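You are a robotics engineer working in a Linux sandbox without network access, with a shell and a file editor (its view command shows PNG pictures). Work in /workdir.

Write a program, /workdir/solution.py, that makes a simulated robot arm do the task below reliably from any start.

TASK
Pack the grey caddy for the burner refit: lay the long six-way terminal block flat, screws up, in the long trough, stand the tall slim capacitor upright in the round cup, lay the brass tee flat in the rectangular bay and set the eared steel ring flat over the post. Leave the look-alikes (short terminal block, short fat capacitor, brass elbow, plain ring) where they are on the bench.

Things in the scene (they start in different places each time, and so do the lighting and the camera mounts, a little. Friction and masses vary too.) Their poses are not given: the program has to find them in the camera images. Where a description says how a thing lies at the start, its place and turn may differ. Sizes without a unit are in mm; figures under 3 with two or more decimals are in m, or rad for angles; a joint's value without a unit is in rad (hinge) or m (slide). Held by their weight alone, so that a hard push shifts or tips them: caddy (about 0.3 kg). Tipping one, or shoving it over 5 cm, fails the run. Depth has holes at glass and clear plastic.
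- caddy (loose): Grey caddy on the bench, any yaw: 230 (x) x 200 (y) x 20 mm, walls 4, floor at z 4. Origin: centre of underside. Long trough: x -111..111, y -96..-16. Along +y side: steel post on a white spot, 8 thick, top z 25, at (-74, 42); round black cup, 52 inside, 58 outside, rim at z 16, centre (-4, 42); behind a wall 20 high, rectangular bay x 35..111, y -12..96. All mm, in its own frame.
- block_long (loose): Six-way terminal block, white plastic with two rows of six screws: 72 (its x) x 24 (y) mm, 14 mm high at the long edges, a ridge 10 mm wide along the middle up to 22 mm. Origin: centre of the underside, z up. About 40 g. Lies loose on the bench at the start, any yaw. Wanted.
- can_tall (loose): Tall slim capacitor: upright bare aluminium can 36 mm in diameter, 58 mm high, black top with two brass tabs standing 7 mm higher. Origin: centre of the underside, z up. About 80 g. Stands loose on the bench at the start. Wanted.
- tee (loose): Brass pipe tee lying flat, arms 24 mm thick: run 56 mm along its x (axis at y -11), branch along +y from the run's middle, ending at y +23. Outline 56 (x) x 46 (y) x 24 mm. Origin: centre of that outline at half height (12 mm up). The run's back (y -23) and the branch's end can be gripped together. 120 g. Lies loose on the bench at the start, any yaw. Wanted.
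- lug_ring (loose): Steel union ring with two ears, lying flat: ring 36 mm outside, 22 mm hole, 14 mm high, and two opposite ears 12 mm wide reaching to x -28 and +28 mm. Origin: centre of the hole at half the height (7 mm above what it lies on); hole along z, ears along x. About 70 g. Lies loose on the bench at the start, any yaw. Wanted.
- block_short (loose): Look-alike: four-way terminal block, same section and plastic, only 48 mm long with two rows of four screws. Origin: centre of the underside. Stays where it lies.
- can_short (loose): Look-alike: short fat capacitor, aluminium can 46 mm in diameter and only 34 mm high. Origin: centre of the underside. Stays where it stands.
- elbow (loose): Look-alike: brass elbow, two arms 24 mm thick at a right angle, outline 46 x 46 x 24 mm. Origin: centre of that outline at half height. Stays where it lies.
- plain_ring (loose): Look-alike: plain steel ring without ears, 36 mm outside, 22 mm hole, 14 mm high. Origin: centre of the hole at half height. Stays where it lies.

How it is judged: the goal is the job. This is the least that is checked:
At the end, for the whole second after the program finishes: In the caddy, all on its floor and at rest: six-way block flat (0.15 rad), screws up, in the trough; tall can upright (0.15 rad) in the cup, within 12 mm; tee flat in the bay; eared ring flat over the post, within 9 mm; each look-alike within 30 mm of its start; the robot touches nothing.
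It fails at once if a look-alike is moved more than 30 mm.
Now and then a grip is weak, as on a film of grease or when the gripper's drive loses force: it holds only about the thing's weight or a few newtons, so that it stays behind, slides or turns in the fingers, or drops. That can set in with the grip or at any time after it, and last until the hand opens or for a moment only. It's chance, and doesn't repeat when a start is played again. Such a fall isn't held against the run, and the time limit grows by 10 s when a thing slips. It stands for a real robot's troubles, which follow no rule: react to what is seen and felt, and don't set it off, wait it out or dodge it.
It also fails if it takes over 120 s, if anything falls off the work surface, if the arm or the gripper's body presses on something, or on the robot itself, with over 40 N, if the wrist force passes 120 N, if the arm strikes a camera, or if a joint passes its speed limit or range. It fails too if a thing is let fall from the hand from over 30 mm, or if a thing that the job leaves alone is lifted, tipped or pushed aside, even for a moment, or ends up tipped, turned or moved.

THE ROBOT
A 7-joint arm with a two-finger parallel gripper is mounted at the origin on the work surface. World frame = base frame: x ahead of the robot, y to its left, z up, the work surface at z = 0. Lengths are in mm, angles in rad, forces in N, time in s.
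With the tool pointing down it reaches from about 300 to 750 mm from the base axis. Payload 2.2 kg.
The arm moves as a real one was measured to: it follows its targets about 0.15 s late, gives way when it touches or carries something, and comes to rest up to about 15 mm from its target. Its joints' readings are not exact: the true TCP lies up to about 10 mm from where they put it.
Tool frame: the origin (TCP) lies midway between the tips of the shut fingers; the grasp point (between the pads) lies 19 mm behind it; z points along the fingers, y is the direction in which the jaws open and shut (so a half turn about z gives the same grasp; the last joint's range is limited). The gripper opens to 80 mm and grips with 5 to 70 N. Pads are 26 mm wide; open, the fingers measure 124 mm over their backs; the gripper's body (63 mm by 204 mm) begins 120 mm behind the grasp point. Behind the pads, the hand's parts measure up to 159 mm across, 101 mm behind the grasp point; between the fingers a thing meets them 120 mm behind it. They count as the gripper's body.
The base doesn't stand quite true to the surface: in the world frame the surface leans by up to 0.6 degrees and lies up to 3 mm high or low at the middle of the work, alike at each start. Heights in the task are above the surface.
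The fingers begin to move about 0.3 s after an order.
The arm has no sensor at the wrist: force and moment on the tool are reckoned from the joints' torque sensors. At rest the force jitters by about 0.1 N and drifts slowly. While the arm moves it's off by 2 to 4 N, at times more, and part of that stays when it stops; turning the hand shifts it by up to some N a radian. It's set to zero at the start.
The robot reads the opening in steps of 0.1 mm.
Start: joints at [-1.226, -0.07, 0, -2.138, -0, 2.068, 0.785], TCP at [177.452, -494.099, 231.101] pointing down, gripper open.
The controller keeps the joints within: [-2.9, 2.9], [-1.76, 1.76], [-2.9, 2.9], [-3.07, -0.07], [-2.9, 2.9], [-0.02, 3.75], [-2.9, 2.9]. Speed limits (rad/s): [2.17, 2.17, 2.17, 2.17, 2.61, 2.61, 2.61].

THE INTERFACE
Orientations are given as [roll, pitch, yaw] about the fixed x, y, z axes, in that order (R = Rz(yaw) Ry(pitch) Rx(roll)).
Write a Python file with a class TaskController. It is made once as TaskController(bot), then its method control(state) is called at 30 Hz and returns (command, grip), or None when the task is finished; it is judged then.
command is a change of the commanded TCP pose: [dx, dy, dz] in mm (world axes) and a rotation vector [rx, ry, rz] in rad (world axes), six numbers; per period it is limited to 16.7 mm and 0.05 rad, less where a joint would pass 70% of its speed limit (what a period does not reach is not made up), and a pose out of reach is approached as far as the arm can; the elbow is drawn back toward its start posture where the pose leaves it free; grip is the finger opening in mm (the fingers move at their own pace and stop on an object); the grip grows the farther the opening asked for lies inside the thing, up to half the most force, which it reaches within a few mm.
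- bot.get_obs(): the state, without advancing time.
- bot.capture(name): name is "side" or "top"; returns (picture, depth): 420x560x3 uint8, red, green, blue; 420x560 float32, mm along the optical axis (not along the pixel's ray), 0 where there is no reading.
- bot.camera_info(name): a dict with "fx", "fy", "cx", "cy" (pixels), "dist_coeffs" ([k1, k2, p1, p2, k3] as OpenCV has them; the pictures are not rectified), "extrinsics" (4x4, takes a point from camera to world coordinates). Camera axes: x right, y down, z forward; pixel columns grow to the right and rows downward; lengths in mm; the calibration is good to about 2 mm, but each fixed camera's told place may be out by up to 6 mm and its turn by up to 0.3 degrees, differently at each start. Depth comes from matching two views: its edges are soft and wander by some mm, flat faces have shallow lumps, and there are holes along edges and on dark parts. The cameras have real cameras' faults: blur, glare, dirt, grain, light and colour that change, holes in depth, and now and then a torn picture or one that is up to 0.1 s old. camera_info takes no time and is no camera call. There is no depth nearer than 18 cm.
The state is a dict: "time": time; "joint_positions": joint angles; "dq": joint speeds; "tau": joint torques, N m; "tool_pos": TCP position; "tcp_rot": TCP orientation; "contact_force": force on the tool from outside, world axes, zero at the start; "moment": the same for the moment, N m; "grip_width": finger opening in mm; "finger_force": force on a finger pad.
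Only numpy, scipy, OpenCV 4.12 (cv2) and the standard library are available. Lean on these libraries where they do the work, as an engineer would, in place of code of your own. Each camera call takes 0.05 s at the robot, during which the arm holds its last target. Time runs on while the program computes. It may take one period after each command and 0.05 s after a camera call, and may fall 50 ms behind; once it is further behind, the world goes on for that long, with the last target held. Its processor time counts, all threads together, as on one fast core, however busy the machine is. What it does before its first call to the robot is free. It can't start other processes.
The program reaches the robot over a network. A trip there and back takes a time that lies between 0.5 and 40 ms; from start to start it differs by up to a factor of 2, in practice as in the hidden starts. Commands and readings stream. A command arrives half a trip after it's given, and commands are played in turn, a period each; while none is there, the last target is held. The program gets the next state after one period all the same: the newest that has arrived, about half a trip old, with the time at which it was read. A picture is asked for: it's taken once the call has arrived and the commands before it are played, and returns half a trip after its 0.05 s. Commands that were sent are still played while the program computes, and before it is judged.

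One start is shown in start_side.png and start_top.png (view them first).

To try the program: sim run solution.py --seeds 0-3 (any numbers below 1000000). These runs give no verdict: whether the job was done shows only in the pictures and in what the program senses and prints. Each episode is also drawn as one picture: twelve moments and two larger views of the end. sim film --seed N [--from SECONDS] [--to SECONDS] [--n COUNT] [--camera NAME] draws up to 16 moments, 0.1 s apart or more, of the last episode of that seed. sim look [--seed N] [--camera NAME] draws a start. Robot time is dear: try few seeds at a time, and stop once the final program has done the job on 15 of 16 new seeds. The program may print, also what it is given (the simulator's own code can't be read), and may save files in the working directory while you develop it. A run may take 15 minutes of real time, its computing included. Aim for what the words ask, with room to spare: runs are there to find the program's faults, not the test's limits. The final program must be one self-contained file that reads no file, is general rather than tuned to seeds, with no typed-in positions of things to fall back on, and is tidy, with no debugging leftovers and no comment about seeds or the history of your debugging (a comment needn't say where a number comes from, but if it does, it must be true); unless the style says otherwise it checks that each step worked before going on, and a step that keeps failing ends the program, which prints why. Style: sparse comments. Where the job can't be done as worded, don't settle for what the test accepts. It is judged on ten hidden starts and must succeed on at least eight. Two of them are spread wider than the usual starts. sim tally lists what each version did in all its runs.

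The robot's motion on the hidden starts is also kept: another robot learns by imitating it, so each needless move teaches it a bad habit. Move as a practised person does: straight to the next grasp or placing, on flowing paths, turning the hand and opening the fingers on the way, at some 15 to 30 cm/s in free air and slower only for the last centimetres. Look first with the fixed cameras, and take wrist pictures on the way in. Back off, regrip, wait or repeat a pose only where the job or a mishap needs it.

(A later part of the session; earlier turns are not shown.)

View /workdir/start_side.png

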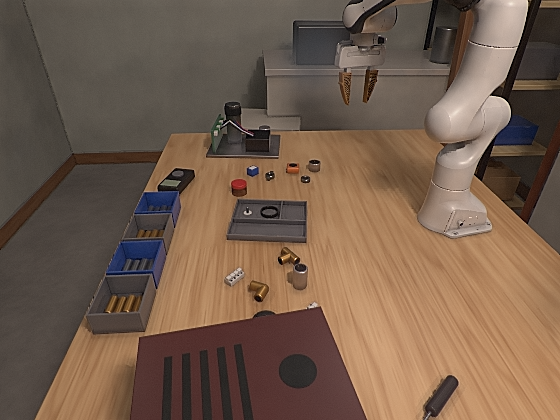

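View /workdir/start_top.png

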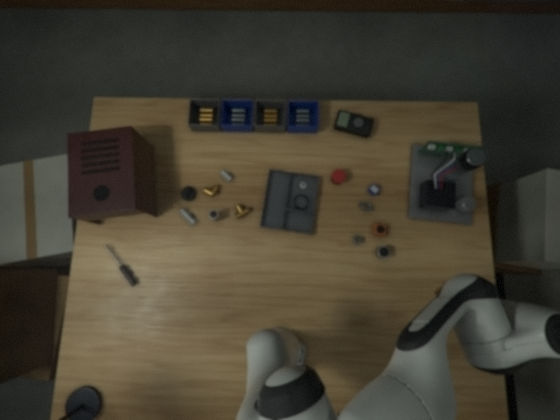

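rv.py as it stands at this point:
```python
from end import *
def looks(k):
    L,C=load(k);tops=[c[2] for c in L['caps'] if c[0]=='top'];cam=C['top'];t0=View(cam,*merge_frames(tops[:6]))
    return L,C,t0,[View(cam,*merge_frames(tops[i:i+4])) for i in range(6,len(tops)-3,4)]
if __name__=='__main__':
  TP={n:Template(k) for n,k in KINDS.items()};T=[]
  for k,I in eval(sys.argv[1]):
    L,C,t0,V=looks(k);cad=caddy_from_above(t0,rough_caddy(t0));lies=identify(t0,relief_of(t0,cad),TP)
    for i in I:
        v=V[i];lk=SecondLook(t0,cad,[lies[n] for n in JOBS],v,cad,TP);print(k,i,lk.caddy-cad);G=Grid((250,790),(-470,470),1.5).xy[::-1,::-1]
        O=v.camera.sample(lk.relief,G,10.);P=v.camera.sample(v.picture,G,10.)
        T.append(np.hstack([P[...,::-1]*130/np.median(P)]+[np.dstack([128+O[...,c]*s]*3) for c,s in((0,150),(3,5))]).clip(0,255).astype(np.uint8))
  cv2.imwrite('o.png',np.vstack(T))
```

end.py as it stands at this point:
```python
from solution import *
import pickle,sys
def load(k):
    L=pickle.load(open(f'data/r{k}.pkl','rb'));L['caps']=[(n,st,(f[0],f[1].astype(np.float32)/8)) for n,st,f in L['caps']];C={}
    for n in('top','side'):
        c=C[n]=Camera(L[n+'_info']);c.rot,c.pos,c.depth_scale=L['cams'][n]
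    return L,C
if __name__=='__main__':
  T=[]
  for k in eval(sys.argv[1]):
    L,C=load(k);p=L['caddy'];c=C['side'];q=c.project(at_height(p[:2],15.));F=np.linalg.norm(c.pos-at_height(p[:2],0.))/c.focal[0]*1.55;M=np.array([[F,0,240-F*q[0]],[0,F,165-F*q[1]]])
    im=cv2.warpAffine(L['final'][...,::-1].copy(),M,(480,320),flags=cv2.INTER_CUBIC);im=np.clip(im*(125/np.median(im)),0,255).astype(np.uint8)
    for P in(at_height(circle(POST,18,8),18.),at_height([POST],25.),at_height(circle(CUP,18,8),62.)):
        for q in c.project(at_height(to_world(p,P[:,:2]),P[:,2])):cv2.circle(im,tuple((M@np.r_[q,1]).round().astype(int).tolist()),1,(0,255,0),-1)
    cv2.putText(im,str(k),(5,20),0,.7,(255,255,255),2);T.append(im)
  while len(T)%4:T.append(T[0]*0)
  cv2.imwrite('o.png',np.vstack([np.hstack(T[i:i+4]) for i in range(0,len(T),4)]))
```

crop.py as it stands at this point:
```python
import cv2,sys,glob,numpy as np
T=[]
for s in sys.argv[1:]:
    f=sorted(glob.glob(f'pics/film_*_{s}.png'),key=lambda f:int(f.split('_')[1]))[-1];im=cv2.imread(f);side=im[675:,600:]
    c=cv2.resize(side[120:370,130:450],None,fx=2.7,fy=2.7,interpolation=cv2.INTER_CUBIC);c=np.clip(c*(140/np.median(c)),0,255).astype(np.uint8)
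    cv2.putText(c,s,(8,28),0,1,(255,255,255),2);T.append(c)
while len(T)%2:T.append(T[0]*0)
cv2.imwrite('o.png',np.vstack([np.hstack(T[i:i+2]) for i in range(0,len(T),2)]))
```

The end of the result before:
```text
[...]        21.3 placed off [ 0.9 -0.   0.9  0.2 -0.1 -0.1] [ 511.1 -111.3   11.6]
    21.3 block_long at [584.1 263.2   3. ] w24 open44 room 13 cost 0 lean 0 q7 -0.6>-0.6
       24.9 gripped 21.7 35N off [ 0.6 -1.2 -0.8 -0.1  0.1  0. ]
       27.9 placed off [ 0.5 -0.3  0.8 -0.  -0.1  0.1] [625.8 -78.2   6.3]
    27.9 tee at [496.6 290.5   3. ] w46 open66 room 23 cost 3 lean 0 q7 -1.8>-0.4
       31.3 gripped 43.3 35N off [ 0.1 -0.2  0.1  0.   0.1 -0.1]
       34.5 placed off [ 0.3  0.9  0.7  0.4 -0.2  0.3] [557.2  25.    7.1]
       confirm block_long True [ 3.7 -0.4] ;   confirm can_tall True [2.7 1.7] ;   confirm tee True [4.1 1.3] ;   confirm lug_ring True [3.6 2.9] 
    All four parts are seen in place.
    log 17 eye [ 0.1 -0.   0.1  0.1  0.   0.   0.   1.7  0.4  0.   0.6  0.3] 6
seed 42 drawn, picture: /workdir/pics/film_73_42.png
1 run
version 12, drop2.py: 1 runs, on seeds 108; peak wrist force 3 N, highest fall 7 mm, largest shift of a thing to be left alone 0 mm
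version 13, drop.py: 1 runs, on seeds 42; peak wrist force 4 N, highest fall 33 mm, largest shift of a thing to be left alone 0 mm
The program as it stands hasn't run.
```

```bash
cd /workdir && export OMP_NUM_THREADS=1 OPENBLAS_NUM_THREADS=1 && cat > rv5.py <<'P'
from rv import *
TP={n:Template(k) for n,k in KINDS.items()}
L,C,t0,V=looks(16);cad=L['caddy'];rel=relief_of(t0,cad);lies=identify(t0,rel,TP)
P={n:Lie(n,L['parts'][n],4.) for n in JOBS}
lk=SecondLook(t0,cad,[lies[n] for n in JOBS],V[0],cad,TP);print({n:lk.sees(P[n]) for n in JOBS})
P['can_tall']=lies['can_tall'];print(lk.search(('block_long',),[P[n] for n in JOBS if n!='block_long']))
print(lk.search(('block_long',),[P[n] for n in('tee','lug_ring')]))
P
python3 rv5.py; python3 end.py "[16,17]"
```

View /workdir/o.png

```text
{'block_long': np.False_, 'can_tall': np.True_, 'tee': np.True_, 'lug_ring': np.True_}
None
(Lie(shape='block_long', pose=array([540.61369305, 356.34762041,   1.10234935]), base=0.0), np.float32(32.36553))
```

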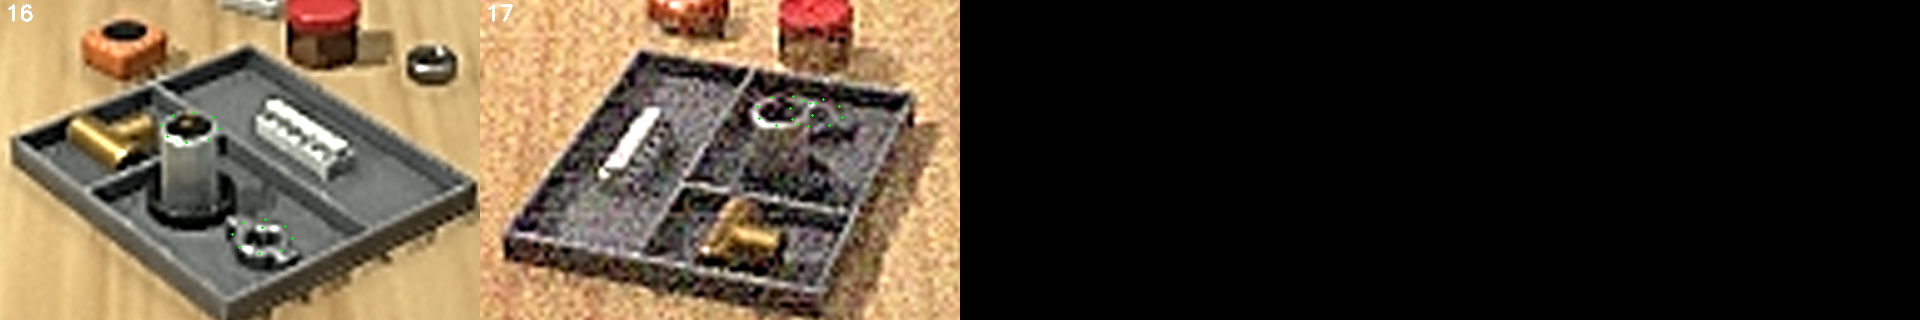

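```bash
cd /workdir && awk 'length>120' solution.py; md5sum solution.py; sim run solution.py --seeds 200-203 | grep -v drawn; python3 crop.py 200 201 202 203
```

View /workdir/o.png

```text
33dff720808c136cbcbcb090083a4931  solution.py
seed 200: ran (30.41 s, 0.81 s of it while the program computed)
  peaks (forces smoothed over 0.04 s; joint_speed as a share of its limit): {'wrist_N': 6.24, 'joint_speed': 0.36}
  printed:
    All four parts are seen in place.
seed 201: ran (29.06 s, 0.81 s of it while the program computed)
  peaks (forces smoothed over 0.04 s; joint_speed as a share of its limit): {'wrist_N': 5.36, 'joint_speed': 0.55}
  printed:
    All four parts are seen in place.
seed 202: ran (29.01 s, 0.75 s of it while the program computed)
  peaks (forces smoothed over 0.04 s; joint_speed as a share of its limit): {'wrist_N': 4.17, 'joint_speed': 0.58}
  printed:
    All four parts are seen in place.
seed 203: ran (36.93 s, 0.81 s of it while the program computed)
  peaks (forces smoothed over 0.04 s; joint_speed as a share of its limit): {'wrist_N': 3.39, 'joint_speed': 0.53}
  printed:
    can_tall: it slipped from the fingers; looking again.
    All four parts are seen in place.
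4 run
```

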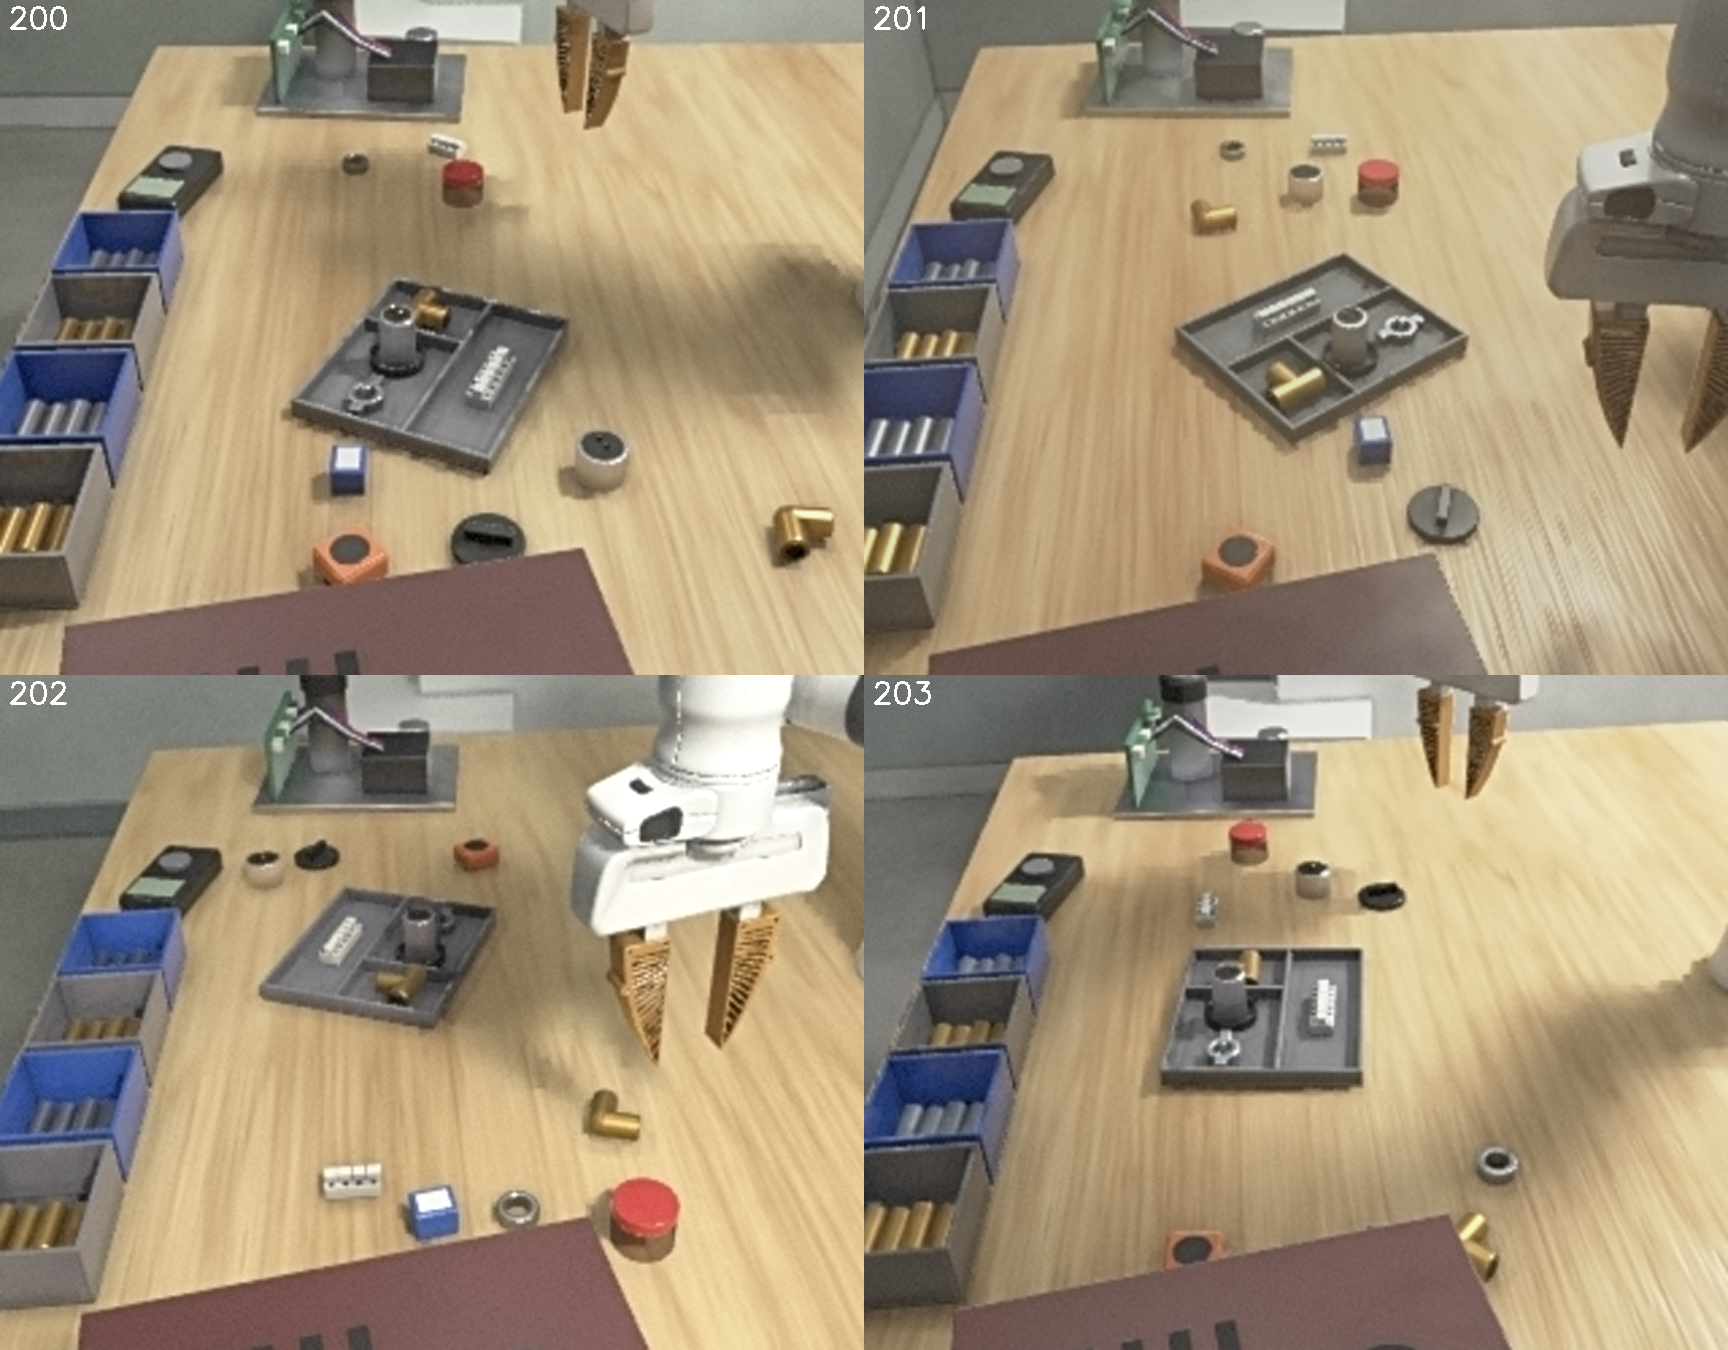

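```bash
cd /workdir && sim run solution.py --seeds 204-207 | grep -v drawn; python3 crop.py 204 205 206 207
```

View /workdir/o.png

```text
seed 204: ran (38.81 s, 1.22 s of it while the program computed)
  peaks (forces smoothed over 0.04 s; joint_speed as a share of its limit): {'wrist_N': 5.26, 'joint_speed': 0.55}
  printed:
    lug_ring: it slipped from the fingers; looking again.
    All four parts are seen in place.
seed 205: ran (30.74 s, 0.9 s of it while the program computed)
  peaks (forces smoothed over 0.04 s; joint_speed as a share of its limit): {'wrist_N': 7.39, 'joint_speed': 0.59}
  printed:
    All four parts are seen in place.
seed 206: ran (31.63 s, 1.04 s of it while the program computed)
  peaks (forces smoothed over 0.04 s; joint_speed as a share of its limit): {'wrist_N': 2.94, 'joint_speed': 0.53}
  printed:
    All four parts are seen in place.
seed 207: ran (32.15 s, 0.96 s of it while the program computed)
  peaks (forces smoothed over 0.04 s; joint_speed as a share of its limit): {'wrist_N': 3.51, 'joint_speed': 0.41}
  printed:
    All four parts are seen in place.
4 run
```

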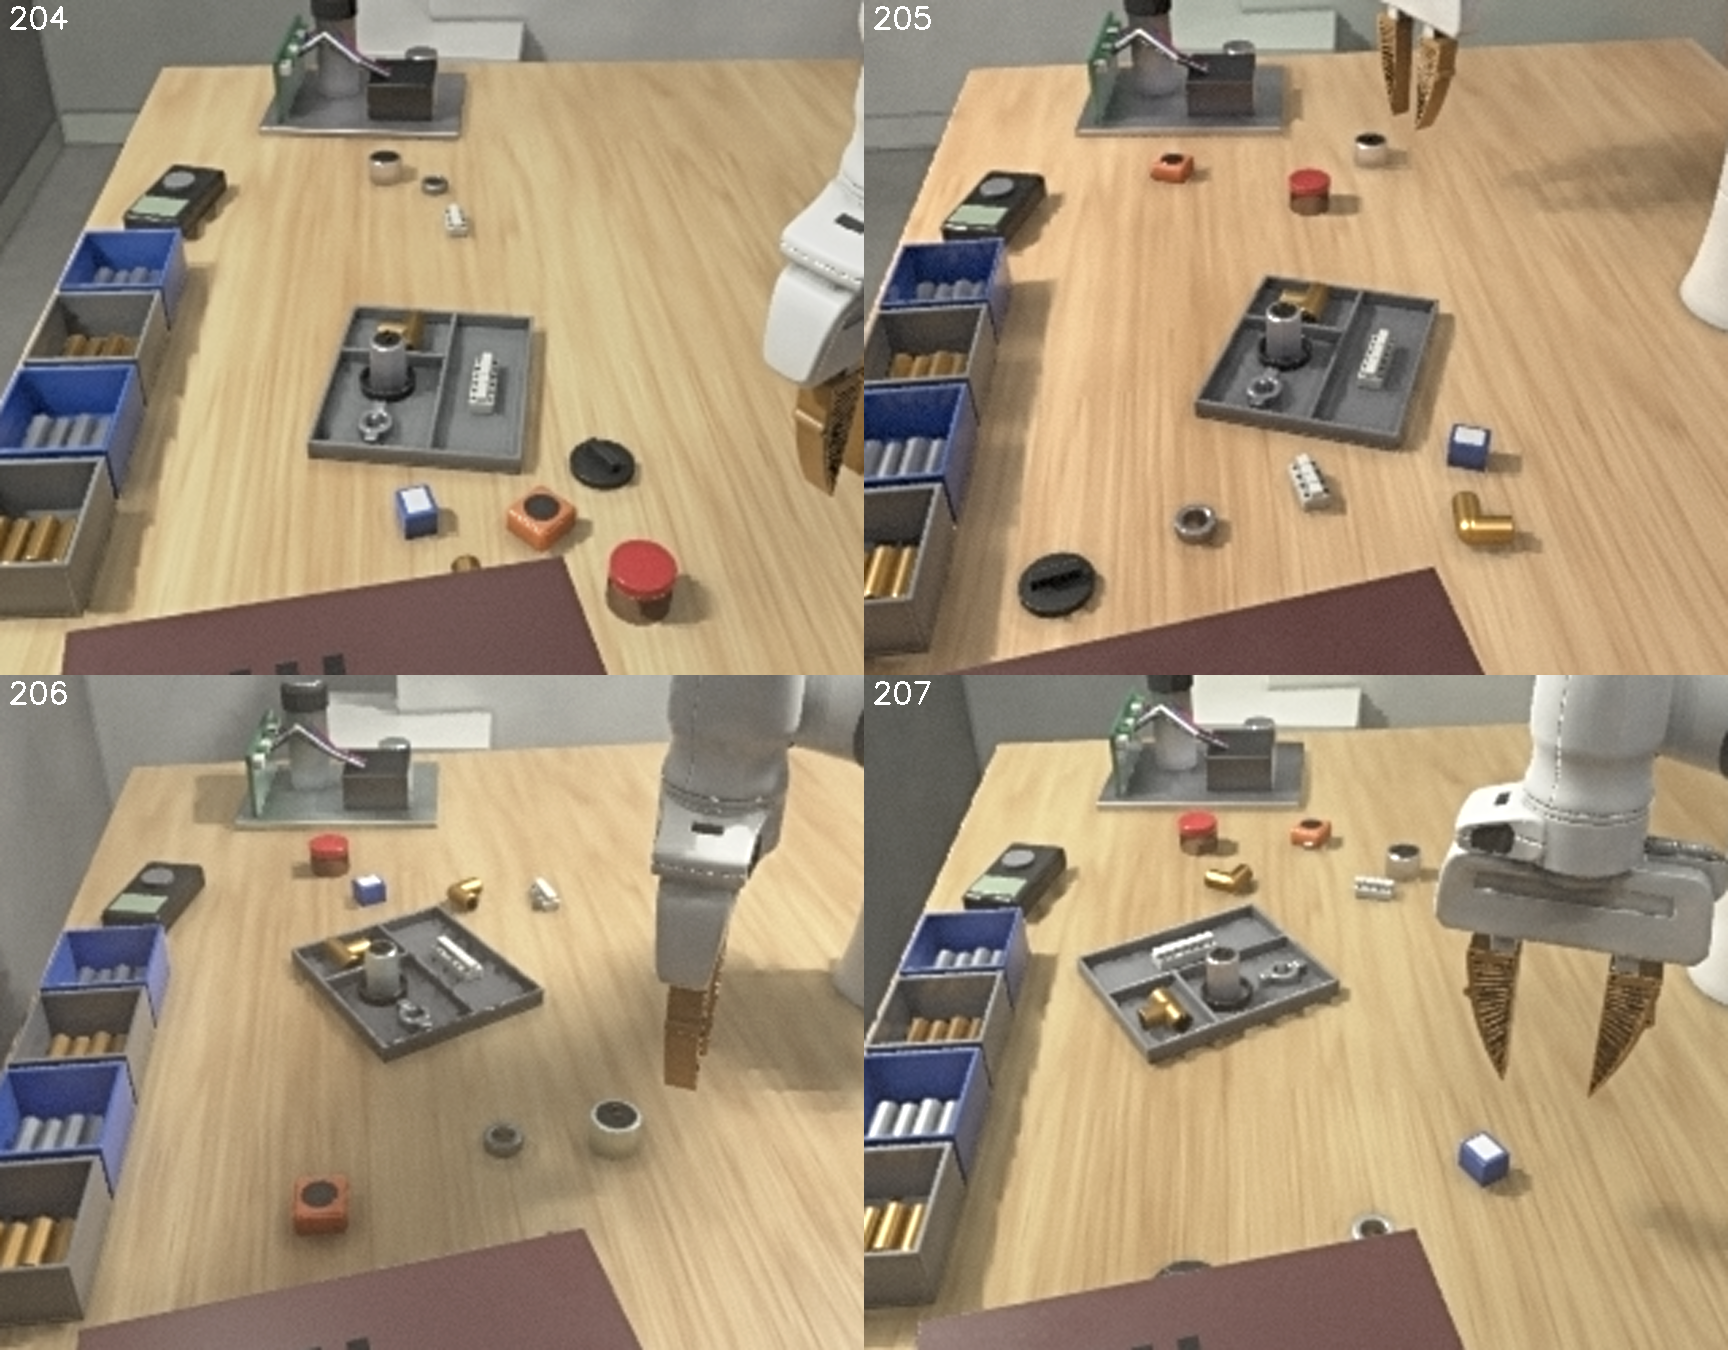

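```bash
cd /workdir && sim run solution.py --seeds 208-211 | grep -v drawn; python3 crop.py 208 209 210 211
```

View /workdir/o.png

```text
seed 208: ran (37.67 s, 1.02 s of it while the program computed)
  peaks (forces smoothed over 0.04 s; joint_speed as a share of its limit): {'wrist_N': 2.68, 'joint_speed': 0.39}
  printed:
    block_long: it slipped from the fingers; looking again.
    All four parts are seen in place.
seed 209: ran (40.0 s, 1.18 s of it while the program computed)
  peaks (forces smoothed over 0.04 s; joint_speed as a share of its limit): {'wrist_N': 5.31, 'joint_speed': 0.42}
  printed:
    block_long: it slipped from the fingers; looking again.
    All four parts are seen in place.
seed 210: ran (29.74 s, 0.86 s of it while the program computed)
  peaks (forces smoothed over 0.04 s; joint_speed as a share of its limit): {'wrist_N': 7.01, 'joint_speed': 0.46}
  printed:
    All four parts are seen in place.
seed 211: ran (30.87 s, 1.11 s of it while the program computed)
  peaks (forces smoothed over 0.04 s; joint_speed as a share of its limit): {'wrist_N': 3.55, 'joint_speed': 0.51}
  printed:
    All four parts are seen in place.
4 run
```

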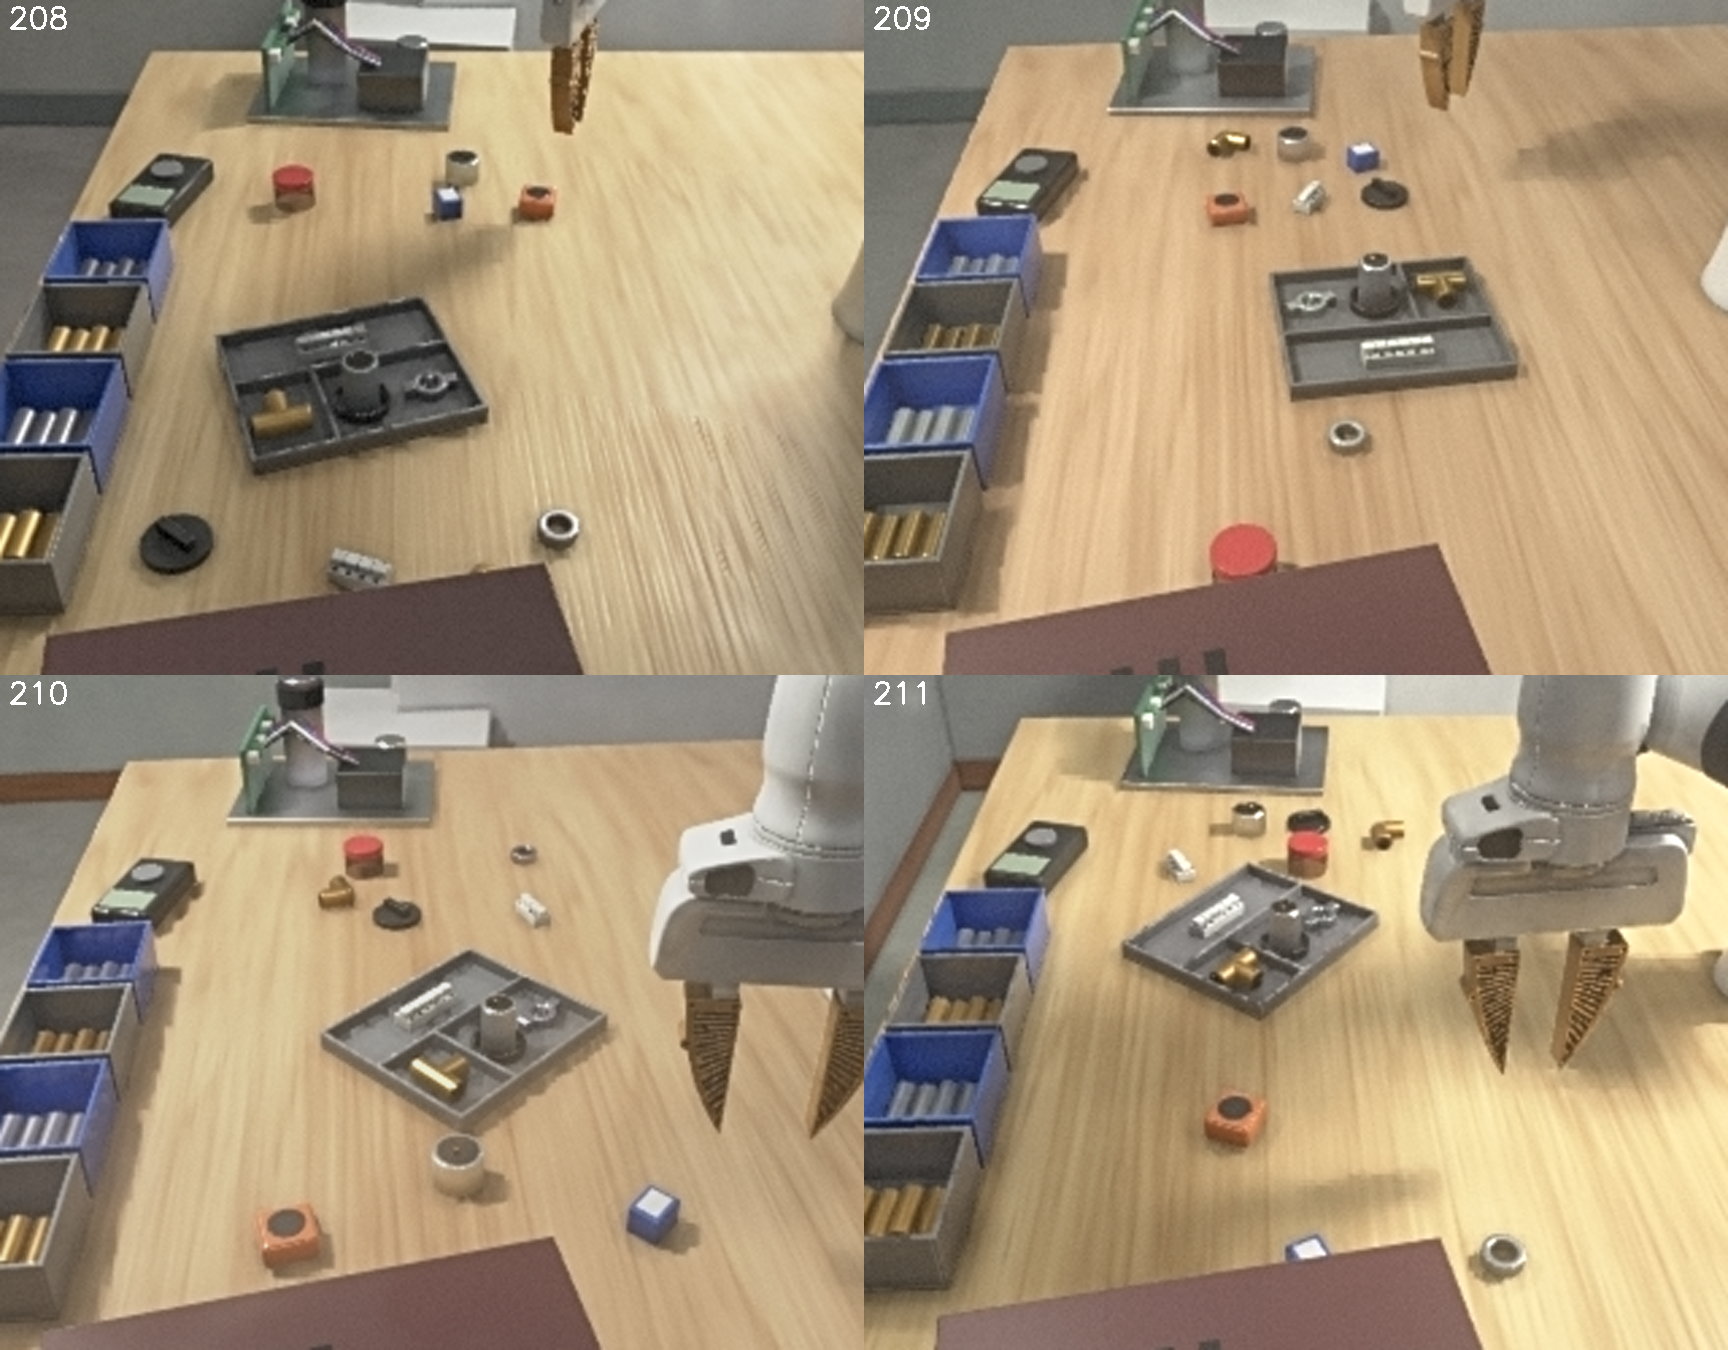

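```bash
cd /workdir && sim run solution.py --seeds 212-215 | grep -v drawn; python3 crop.py 212 213 214 215; python3 - <<'P'
import cv2,glob,numpy as np
T=[]
for s in range(200,216):
    im=cv2.imread(glob.glob(f'pics/film_*_{s}.png')[-1])[675:,:600];c=cv2.resize(im[140:280,215:385],None,fx=2.8,fy=2.8,interpolation=cv2.INTER_CUBIC)
    c=np.clip(c*(140/np.median(c)),0,255).astype(np.uint8);cv2.putText(c,str(s),(6,24),0,.8,(255,255,255),2);T.append(c)
cv2.imwrite('o2.png',np.vstack([np.hstack(T[i:i+4]) for i in range(0,16,4)]))
P
sim tally | tail -4; md5sum solution.py; grep -nE "seed|debug|open\(|pickle|TODO" solution.py; wc -l solution.py
```

View /workdir/o.png

View /workdir/o2.png

```text
seed 212: ran (32.07 s, 1.01 s of it while the program computed)
  peaks (forces smoothed over 0.04 s; joint_speed as a share of its limit): {'wrist_N': 4.05, 'joint_speed': 0.41}
  printed:
    All four parts are seen in place.
seed 213: ran (33.0 s, 0.91 s of it while the program computed)
  peaks (forces smoothed over 0.04 s; joint_speed as a share of its limit): {'wrist_N': 4.14, 'joint_speed': 0.39}
  printed:
    All four parts are seen in place.
seed 214: ran (31.19 s, 1.12 s of it while the program computed)
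  peaks (forces smoothed over 0.04 s; joint_speed as a share of its limit): {'wrist_N': 3.24, 'joint_speed': 0.56}
  printed:
    All four parts are seen in place.
seed 215: ran (32.17 s, 1.16 s of it while the program computed)
  peaks (forces smoothed over 0.04 s; joint_speed as a share of its limit): {'wrist_N': 5.01, 'joint_speed': 0.39}
  printed:
    All four parts are seen in place.
4 run
version 11, solution.py: 12 runs, on seeds 100-111; peak wrist force 11 N, highest fall 0 mm, largest shift of a thing to be left alone 0 mm
version 12, drop2.py: 1 runs, on seeds 108; peak wrist force 3 N, highest fall 7 mm, largest shift of a thing to be left alone 0 mm
version 13, drop.py: 1 runs, on seeds 42; peak wrist force 4 N, highest fall 33 mm, largest shift of a thing to be left alone 0 mm
version 14, solution.py as it stands: 16 runs, on seeds 200-215; peak wrist force 7 N, highest fall 0 mm, largest shift of a thing to be left alone 0 mm
33dff720808c136cbcbcb090083a4931  solution.py
1190:    def open(self, opening):
1333:            yield from arm.open(plan.opening)
1357:        yield from arm.open(plan.grasp.width + 12)
1415 solution.py
```

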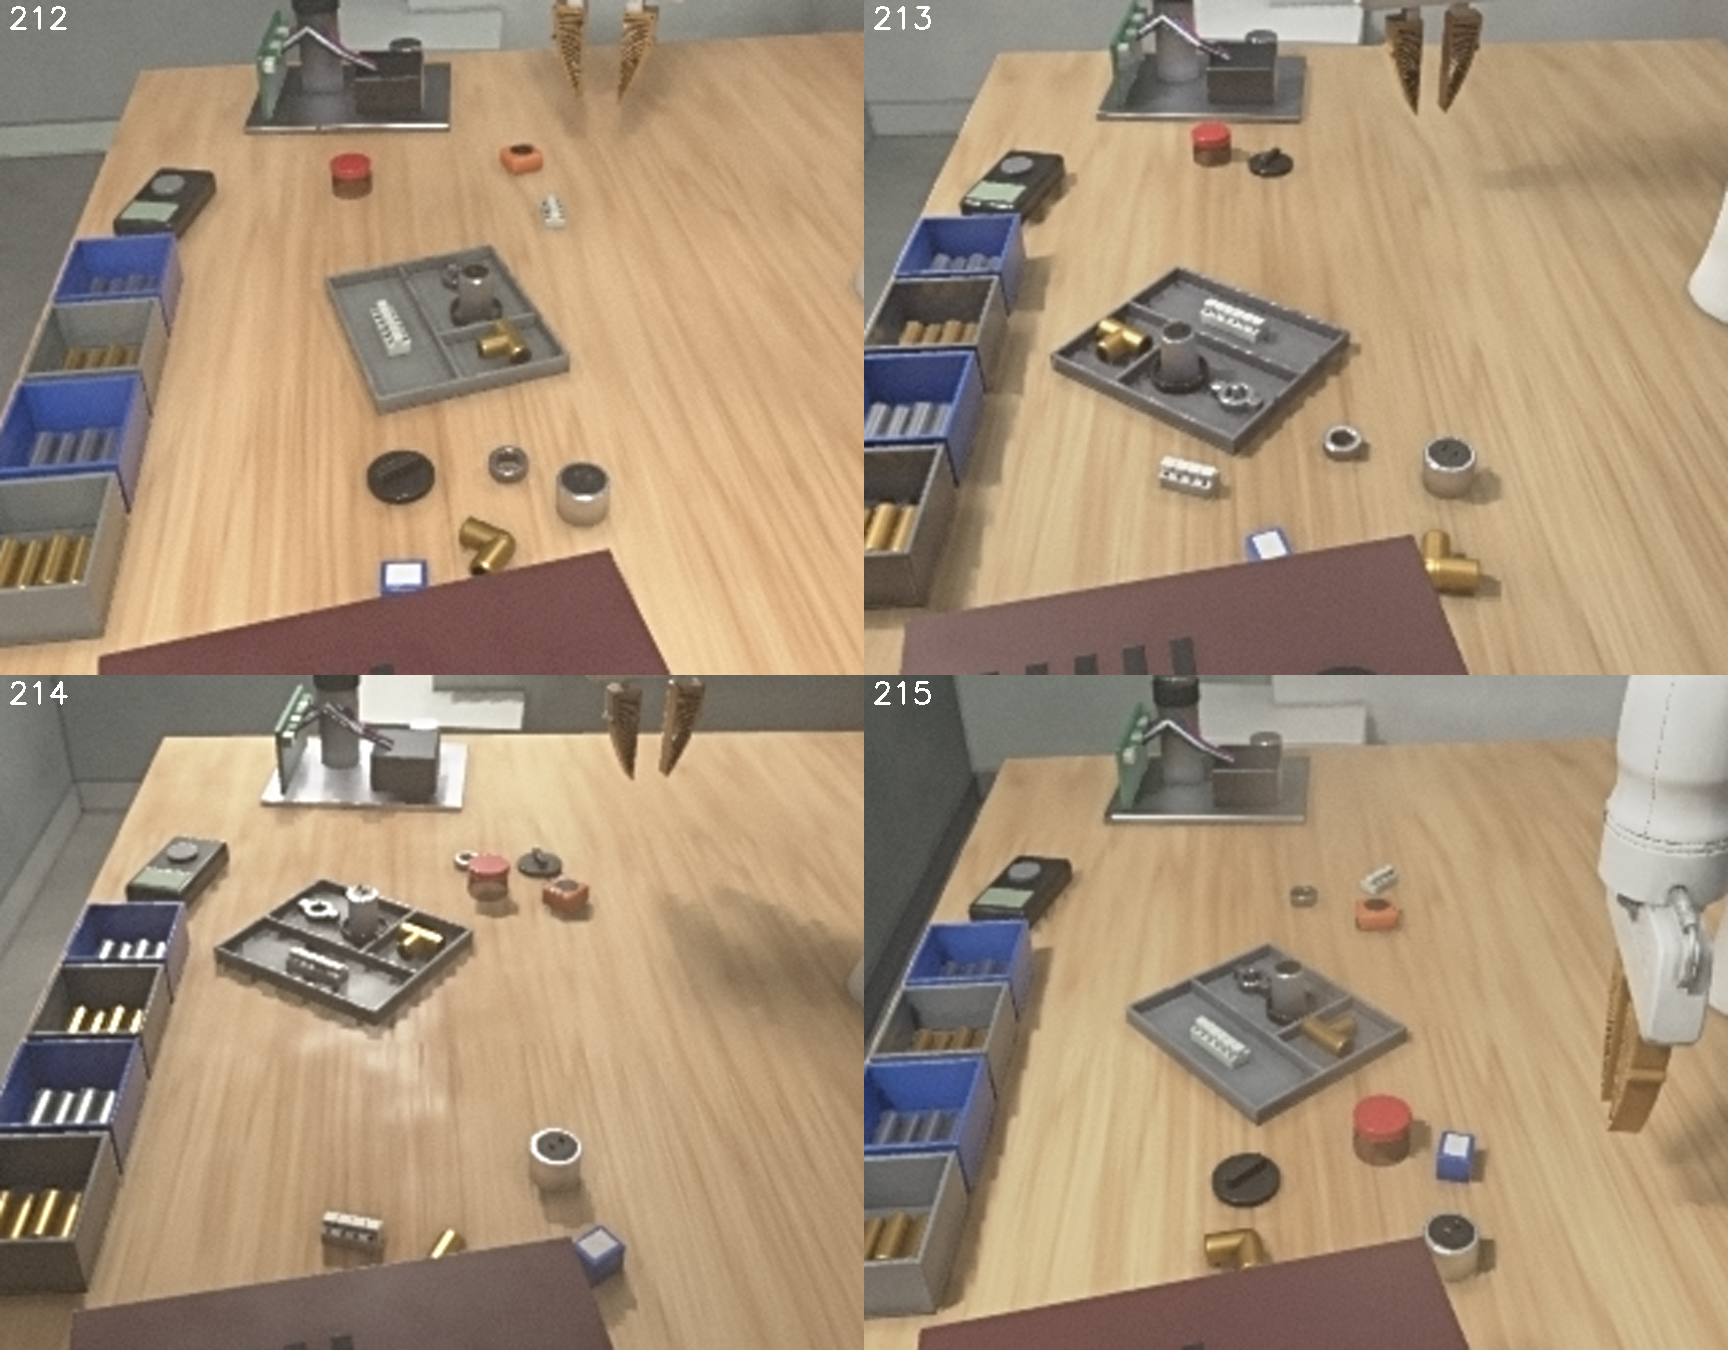

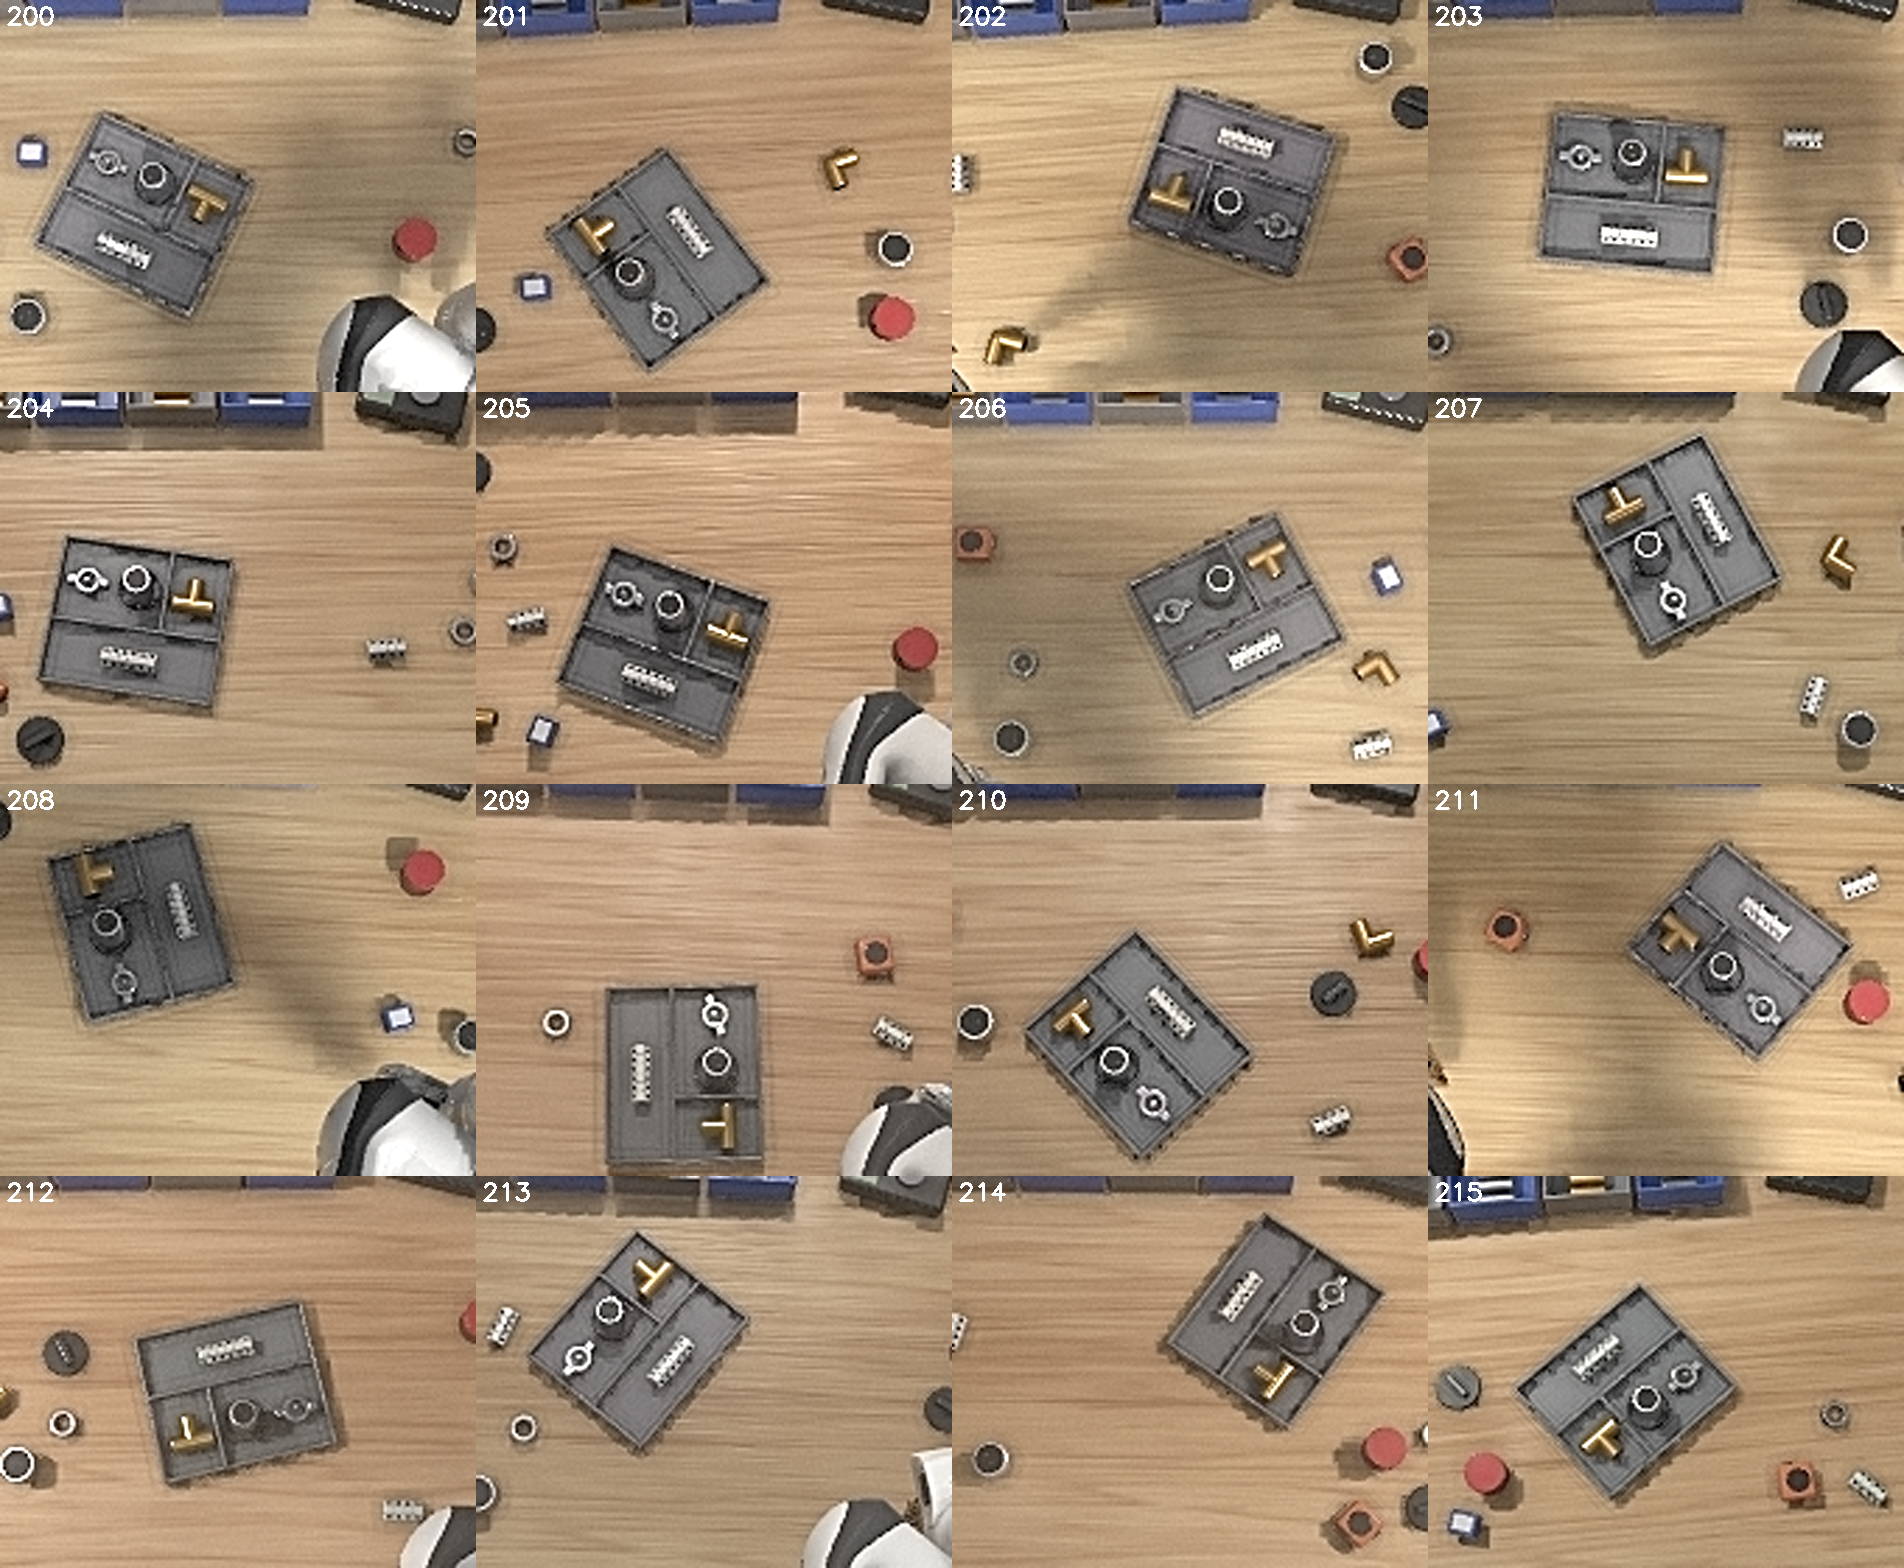

